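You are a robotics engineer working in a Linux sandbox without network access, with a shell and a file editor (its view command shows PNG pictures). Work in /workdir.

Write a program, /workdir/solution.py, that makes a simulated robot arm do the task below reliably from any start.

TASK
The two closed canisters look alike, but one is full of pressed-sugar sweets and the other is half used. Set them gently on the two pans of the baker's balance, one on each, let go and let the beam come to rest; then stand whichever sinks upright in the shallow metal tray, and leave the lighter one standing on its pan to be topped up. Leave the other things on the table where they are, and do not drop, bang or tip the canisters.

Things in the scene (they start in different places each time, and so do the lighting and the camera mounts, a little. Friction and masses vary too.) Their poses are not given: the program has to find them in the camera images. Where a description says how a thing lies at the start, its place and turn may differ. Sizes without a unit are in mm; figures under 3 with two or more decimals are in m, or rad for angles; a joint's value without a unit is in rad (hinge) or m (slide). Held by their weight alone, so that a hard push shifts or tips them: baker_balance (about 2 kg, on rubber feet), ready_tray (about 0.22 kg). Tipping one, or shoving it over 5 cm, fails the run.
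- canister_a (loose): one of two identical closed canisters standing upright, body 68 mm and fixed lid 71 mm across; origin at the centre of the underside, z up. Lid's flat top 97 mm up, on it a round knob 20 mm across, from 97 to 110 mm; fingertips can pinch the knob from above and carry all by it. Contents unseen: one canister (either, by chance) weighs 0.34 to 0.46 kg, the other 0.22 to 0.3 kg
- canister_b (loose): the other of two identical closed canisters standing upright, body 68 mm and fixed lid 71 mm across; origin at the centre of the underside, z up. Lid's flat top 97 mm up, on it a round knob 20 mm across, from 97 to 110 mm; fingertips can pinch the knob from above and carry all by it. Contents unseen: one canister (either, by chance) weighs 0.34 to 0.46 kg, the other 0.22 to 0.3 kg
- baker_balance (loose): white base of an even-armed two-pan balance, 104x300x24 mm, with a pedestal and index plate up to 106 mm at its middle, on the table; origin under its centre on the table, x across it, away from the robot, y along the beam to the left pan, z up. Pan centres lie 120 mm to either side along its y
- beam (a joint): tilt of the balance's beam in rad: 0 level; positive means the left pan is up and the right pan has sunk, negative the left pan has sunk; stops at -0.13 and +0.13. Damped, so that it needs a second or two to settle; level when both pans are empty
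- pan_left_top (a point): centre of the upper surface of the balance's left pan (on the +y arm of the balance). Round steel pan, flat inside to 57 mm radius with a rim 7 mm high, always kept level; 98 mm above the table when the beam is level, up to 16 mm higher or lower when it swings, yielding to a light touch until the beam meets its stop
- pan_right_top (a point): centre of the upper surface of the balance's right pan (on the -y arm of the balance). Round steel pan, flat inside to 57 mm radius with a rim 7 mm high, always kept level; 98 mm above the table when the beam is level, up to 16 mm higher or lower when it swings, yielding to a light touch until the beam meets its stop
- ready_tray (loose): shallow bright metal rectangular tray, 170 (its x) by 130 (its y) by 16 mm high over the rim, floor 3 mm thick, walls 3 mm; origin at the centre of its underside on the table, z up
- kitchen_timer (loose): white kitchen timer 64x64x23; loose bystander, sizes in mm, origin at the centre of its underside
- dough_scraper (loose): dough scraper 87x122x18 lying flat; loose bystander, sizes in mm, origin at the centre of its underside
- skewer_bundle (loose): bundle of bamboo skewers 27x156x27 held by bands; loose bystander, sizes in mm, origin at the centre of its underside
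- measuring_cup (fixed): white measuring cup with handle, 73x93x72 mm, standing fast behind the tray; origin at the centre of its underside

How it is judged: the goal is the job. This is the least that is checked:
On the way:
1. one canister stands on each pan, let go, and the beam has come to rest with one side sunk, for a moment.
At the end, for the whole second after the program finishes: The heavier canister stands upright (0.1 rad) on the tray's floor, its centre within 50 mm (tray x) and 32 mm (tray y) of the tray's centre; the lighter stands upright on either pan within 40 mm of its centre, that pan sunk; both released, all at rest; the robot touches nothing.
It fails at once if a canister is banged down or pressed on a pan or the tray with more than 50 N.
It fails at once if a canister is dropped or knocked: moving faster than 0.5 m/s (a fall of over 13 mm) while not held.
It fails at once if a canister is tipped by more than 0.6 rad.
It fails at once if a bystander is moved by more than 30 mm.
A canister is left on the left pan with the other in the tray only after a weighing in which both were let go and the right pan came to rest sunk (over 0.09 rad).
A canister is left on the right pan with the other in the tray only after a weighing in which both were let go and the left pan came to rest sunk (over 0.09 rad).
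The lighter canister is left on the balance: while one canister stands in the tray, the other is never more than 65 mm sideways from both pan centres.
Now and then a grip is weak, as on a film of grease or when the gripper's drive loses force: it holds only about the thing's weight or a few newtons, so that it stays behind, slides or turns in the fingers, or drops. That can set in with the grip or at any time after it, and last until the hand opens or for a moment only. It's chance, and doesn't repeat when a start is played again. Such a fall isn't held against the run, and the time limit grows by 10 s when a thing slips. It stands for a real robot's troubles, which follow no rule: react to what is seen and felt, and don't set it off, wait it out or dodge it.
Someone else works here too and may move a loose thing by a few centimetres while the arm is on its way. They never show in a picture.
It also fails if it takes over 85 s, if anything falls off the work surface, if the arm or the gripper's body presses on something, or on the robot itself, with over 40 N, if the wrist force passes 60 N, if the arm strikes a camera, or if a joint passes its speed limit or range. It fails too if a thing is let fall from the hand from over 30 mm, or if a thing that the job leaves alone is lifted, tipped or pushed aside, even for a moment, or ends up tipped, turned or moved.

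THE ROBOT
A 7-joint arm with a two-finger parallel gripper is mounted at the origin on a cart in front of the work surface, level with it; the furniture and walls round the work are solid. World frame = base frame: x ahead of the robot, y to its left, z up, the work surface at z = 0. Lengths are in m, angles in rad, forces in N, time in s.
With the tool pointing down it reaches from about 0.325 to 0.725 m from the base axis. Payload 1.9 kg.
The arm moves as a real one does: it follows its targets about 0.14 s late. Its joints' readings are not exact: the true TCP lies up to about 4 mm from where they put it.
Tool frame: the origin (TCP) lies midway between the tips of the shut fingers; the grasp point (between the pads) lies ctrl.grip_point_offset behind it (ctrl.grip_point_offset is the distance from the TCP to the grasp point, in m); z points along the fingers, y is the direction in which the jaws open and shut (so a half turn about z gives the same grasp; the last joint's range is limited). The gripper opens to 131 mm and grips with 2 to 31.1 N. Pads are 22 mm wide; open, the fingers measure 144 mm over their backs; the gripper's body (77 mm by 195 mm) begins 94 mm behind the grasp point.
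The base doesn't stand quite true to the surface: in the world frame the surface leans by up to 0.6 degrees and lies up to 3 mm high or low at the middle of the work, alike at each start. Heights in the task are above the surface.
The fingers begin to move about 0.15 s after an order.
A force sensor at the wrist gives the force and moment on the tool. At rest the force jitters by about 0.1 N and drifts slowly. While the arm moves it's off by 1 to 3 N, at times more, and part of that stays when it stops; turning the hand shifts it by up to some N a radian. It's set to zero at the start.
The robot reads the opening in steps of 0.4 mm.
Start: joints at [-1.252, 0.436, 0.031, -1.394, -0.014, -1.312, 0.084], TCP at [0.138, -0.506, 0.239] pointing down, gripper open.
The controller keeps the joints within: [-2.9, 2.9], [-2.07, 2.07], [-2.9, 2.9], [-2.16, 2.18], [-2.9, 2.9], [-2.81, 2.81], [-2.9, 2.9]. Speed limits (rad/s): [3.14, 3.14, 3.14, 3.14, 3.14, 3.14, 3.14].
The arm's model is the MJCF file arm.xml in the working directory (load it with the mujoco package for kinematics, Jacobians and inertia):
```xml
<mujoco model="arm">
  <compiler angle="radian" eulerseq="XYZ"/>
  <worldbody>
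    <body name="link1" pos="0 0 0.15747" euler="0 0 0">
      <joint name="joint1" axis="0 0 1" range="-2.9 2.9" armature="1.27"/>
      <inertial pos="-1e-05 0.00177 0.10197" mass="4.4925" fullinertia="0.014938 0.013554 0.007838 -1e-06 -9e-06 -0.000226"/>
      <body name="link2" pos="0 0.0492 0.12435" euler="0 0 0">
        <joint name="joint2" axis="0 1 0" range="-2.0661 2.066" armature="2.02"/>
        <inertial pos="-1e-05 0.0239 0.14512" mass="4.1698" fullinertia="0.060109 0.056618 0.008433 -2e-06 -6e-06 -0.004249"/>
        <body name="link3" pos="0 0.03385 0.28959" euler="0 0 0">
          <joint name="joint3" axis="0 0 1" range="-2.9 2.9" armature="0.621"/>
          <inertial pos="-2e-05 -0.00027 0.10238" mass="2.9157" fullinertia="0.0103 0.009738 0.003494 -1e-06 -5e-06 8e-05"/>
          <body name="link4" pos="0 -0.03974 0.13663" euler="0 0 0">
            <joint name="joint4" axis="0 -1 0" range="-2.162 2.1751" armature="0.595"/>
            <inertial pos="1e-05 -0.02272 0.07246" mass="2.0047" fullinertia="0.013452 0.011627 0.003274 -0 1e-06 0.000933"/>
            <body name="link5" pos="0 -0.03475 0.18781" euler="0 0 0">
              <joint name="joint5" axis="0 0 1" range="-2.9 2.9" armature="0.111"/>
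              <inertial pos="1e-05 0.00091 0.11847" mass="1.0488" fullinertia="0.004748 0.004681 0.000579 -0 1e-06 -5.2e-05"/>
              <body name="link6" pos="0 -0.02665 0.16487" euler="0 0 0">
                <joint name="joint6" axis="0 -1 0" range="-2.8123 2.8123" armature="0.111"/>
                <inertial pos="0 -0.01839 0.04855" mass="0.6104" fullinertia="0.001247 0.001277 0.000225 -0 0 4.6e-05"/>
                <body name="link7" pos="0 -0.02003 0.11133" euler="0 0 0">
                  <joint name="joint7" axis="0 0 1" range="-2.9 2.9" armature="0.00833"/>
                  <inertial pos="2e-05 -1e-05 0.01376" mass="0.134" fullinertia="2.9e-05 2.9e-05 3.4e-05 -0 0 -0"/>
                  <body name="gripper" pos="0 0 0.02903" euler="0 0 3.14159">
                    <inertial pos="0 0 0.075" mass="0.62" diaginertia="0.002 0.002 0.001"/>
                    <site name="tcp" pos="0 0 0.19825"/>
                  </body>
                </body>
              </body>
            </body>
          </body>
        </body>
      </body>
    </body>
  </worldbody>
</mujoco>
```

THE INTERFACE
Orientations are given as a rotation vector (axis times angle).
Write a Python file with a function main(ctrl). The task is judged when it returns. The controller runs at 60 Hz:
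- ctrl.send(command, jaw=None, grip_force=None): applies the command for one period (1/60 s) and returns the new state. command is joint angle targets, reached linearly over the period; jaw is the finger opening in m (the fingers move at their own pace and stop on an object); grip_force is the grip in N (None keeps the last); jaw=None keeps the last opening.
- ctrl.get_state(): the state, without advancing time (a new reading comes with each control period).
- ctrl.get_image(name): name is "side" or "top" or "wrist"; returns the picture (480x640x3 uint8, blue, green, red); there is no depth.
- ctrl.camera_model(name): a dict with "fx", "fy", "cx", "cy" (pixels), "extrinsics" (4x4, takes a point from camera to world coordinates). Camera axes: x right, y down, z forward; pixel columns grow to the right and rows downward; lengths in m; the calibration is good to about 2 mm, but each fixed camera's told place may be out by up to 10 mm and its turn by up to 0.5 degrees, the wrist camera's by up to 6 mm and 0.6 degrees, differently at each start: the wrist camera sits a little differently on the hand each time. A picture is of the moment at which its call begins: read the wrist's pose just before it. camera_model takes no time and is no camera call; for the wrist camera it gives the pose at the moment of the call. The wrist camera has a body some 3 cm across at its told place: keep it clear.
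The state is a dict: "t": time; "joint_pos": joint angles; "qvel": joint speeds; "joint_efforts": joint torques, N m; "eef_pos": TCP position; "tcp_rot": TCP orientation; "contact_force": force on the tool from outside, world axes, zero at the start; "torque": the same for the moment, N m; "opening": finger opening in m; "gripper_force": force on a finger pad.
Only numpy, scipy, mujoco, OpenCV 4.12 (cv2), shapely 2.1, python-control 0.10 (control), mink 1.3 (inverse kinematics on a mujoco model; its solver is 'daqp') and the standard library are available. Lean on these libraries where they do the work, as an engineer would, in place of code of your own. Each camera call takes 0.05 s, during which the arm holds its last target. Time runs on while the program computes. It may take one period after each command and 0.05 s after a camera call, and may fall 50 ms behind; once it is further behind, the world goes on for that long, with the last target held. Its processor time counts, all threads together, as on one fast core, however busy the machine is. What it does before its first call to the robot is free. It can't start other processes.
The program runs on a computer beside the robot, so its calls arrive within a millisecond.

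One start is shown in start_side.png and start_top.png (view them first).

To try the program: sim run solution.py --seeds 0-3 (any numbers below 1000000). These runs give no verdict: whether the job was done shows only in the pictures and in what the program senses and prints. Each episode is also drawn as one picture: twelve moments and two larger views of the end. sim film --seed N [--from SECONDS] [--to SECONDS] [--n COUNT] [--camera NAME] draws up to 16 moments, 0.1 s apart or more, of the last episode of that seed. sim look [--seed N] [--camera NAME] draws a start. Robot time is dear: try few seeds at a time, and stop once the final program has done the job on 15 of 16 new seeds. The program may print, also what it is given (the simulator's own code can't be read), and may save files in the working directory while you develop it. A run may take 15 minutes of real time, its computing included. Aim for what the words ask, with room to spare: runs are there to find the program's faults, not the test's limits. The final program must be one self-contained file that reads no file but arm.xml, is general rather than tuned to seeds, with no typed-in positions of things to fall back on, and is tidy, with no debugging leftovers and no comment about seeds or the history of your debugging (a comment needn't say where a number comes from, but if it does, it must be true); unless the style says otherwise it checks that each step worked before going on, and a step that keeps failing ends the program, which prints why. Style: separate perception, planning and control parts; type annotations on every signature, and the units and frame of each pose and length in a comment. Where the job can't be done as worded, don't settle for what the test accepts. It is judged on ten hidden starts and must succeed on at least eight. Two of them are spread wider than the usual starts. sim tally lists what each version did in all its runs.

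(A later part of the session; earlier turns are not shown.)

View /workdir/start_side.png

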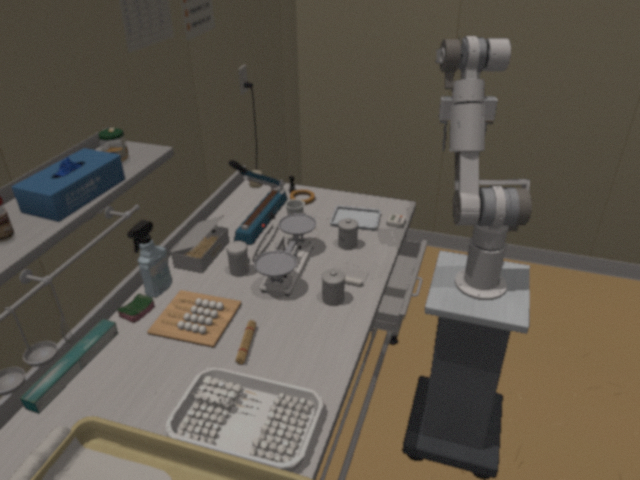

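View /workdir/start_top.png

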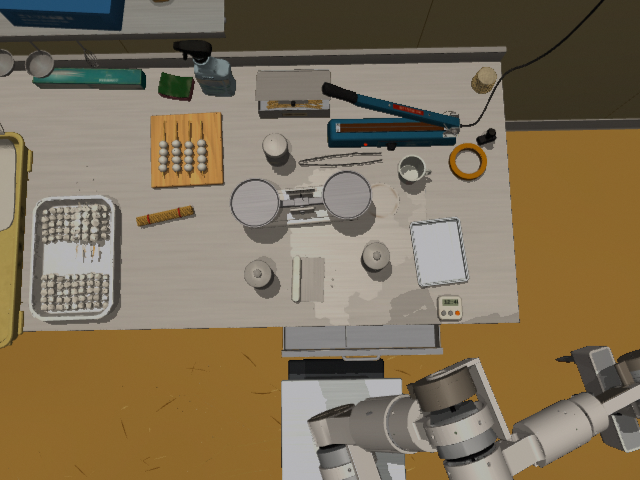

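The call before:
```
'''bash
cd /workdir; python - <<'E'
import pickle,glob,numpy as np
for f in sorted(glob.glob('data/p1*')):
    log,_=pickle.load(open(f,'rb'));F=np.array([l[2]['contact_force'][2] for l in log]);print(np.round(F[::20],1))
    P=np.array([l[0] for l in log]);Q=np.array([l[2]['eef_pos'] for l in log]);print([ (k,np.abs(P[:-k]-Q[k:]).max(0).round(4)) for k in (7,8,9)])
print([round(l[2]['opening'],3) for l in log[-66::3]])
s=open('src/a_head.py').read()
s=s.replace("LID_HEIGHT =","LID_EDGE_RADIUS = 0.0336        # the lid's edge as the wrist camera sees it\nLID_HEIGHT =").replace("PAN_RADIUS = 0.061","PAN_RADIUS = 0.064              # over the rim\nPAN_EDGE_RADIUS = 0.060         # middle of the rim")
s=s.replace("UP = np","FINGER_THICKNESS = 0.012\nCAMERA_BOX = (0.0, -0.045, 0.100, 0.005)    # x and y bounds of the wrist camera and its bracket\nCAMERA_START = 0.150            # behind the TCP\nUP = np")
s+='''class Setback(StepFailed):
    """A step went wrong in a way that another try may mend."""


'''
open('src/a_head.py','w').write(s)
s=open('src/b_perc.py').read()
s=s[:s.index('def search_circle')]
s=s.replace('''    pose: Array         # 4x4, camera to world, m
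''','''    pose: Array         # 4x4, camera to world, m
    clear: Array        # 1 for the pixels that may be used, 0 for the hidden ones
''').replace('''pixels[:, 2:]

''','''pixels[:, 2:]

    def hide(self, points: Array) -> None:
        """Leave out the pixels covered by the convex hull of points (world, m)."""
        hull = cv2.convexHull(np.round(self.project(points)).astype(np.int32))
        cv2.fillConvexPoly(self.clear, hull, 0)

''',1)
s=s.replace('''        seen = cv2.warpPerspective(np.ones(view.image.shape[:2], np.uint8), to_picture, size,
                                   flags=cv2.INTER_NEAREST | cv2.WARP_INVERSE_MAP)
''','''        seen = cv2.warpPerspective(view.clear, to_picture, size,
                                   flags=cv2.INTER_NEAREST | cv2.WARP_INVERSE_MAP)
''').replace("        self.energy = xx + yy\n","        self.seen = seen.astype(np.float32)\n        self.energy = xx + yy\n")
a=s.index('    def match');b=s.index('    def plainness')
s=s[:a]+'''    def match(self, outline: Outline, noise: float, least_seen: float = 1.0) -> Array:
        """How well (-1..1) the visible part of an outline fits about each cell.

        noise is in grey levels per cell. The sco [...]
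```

View /workdir/m1.png

View /workdir/m2.png

```text
[ 0.2 -2.  -0.3  0.7  0.5  0.5  0.4  0.3 -0.2 -0.5 -1.2  2.4 -0.1 -0.1
 -0.2 -0.  -0.7  1.  -0.  -0.1 -0.2  0.8 -1.2 -0.1  0.1  0.6  0.3  0.1
  0.4  1.3 -1.5 -0.5  1.6  1.2  0.   0.4  0.3  0.2 -0.6  0.2 -0.1  0.1
  0.4  0.2 -0.6  0.3  0.7 -0.2 -0.8  0.1  0.1  0.1  0.2  0.3]
[(7, array([0.005 , 0.0049, 0.0041])), (8, array([0.0021, 0.0025, 0.0041])), (9, array([0.0085, 0.0085, 0.0041]))]
[ 0.2  0.1 -0.3 -1.3  1.2  0.1  0.4  0.3  0.3  0.1 -1.8 -1.2  0.1  0.5
  0.5  0.  -0.1 -0.3  1.1  0.2 -0.1  0.9  0.1 -0.7 -0.1  0.5  0.1  0.1
  0.1  0.1  0.1  0.4  1.4 -0.7 -0.5 -0.1 -0.1  0.1 -2.6  0.2 -0.2  0.3
  0.1 -0.1  0.6 -0.6 -0.5  0.9 -0.1  0.2 -0.  -0.1  0.1  0.1]
[(7, array([0.0049, 0.0048, 0.0041])), (8, array([0.0022, 0.0027, 0.0041])), (9, array([0.0084, 0.0095, 0.0042]))]
[ 0.3  0.1  0.9 -0.7  0.1 -0.1  0.   0.1  0.2  1.6 -0.6 -0.1  0.2 -0.
  0.3  1.3  2.2  1.6  0.4 -0.1  0.1  0.6 -0.7 -0.9 -1.1  0.2 -0.1  0.
 -0.  -0.4  0.4  1.4  1.8  0.7  0.  -0.3  0.  -0.4  0.3  0.3  0.1  0.1
 -0.1  0.   0.7 -1.3 -0.5  0.3  0.1  0.2  0.2  0.2  0.2  0.1]
[(7, array([0.0044, 0.0043, 0.0042])), (8, array([0.0019, 0.0023, 0.0042])), (9, array([0.0074, 0.0083, 0.0042]))]
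[0.131, 0.131, 0.131, 0.13, 0.124, 0.115, 0.104, 0.094, 0.083, 0.075, 0.072, 0.072, 0.071, 0.071, 0.071, 0.071, 0.071, 0.071, 0.071, 0.071, 0.071, 0.071]
seed 0: ran (67.54 s, 3.48 s of it while the program computed)
  peaks (forces smoothed over 0.04 s; joint_speed as a share of its limit): {'wrist_N': 4.95, 'joint_speed': 0.55}
  printed:
    [  8.3 s] setback: the fingers did not get a firm grip
    [ 13.3 s] setback: the fingers did not get a firm grip
    [ 17.8 s] picked up a canister of 4.4 N
    [ 25.1 s] it stands on the left pan, 3 mm from the middle
    [ 30.8 s] picked up a canister of 2.3 N
    [ 36.9 s] it stands on the right pan, 2 mm from the middle
    [ 40.9 s] the left pan rests 31 mm below the other
    [ 50.5 s] setback: the canister slid 11 mm in the fingers
    [ 57.5 s] picked up a canister of 4.0 N
    [ 66.0 s] it stands in the tray, 5 mm from the middle
    [ 66.0 s] done
    data/r_1799215554.45.pkl
seed 0 drawn, picture: /workdir/pics/film_5_0.png
1 run
1.2 img1 find_mount_error [ 2.7 -1.5  4.6]
4.2 img2 find_mount_error [ 2.7 -1.5  4.6]
4.2 img2 find_lid (array([437.9, 260.7,  95.1]), 0.81)
4.2 img2 find_pan (array([582. , 220.7, 105. ]), 0.97)
9.2 img3 find_mount_error [ 2.6 -1.6  4.5]
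9.2 img3 find_lid (array([437.2, 261.6,  95. ]), 0.81)
9.2 img3 find_pan (array([582.2, 222.1, 105. ]), 0.97)
14.2 img4 find_mount_error [ 2.6 -1.5  4.7]
14.2 img4 find_lid (array([436.6, 262.6,  94.7]), 0.79)
14.2 img4 find_pan (array([581.2, 221.1, 105. ]), 0.97)
16.8 img5 find_lid (array([436.7, 263.3,  91.4]), 0.84)
17.8 img6 find_lid (array([435.4, 262.8,  98. ]), 0.83)
20.3 img7 find_lid (array([581. , 221.8, 234.9]), 0.78)
20.3 img7 find_pan (array([583.8, 221.3, 105. ]), 0.86)
25.1 img8 find_mount_error [ 2.6 -1.6  4.8]
25.1 img8 find_lid (array([583.5, 222.3, 179.3]), 0.83)
25.1 img8 find_pan (array([585.2, 220.3,  89.4]), 0.89)
27.3 img9 find_lid (array([ 688.7, -176.8,  100.4]), 0.72)
29.9 img10 find_lid (array([ 689. , -176.4,   97. ]), 0.62)
30.8 img11 find_lid (array([ 685.2, -177.4,  100.7]), 0.66)
33.3 img12 find_lid (array([631.4, -15. , 235.4]), 0.65)
33.3 img12 find_pan (array([637.3, -17.1, 120.6]), 0.9)
36.9 img13 find_lid (array([636.4, -16.2, 211.4]), 0.69)
36.9 img13 find_pan (array([635.1, -14.5, 120.6]), 0.88)
37.8 img14 find_lid (array([635.9, -16.3, 210.8]), 0.72)
37.8 img14 find_pan (array([635.3, -14.3, 120.6]), 0.9)
38.5 img15 find_lid (array([636.5, -16.1, 211.7]), 0.72)
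38.5 img15 find_pan (array([635.5, -14.1, 120.6]), 0.9)
40.2 img16 find_lid (array([583.2, 222.6, 180.1]), 0.85)
40.2 img16 find_pan (array([583.8, 220.1,  89.4]), 0.89)
40.9 img17 find_lid (array([583.3, 222.6, 180.2]), 0.86)
40.9 img17 find_pan (array([584. , 219.1,  89.4]), 0.9)
42.0 img18 find_lid (array([583.4, 222.4, 179.1]), 0.8)
42.0 img18 find_pan (array([584.2, 219.3,  89.4]), 0.89)
44.6 img19 find_lid (array([583.8, 222.6, 176.2]), 0.8)
46.8 img20 find_lid (array([584.4, 223.1, 204.6]), 0.83)
51.4 img21 find_lid None
51.4 img21 find_lid (array([583.5, 223.7, 180.2]), 0.85)
51.4 img21 find_pan (array([584.4, 219.5,  89.4]), 0.89)
52.8 img22 find_lid (array([583.8, 223.5, 179.2]), 0.79)
52.8 img22 find_pan (array([584.6, 219.7,  89.4]), 0.88)
55.4 img23 find_lid (array([584.2, 223.6, 176.3]), 0.79)
57.5 img24 find_lid (array([583.9, 224.1, 215.1]), 0.78)
61.3 img25 find_lid (array([ 451.3, -246. ,  231.7]), 0.65)
61.3 img25 find_tray (array([ 462., -248.,   14.]), 0.74)
65.9 img26 find_lid (array([ 459.2, -246.6,   94.8]), 0.77)
66.0 img27 find_tray (array([ 464., -248.,   14.]), 0.78)
```

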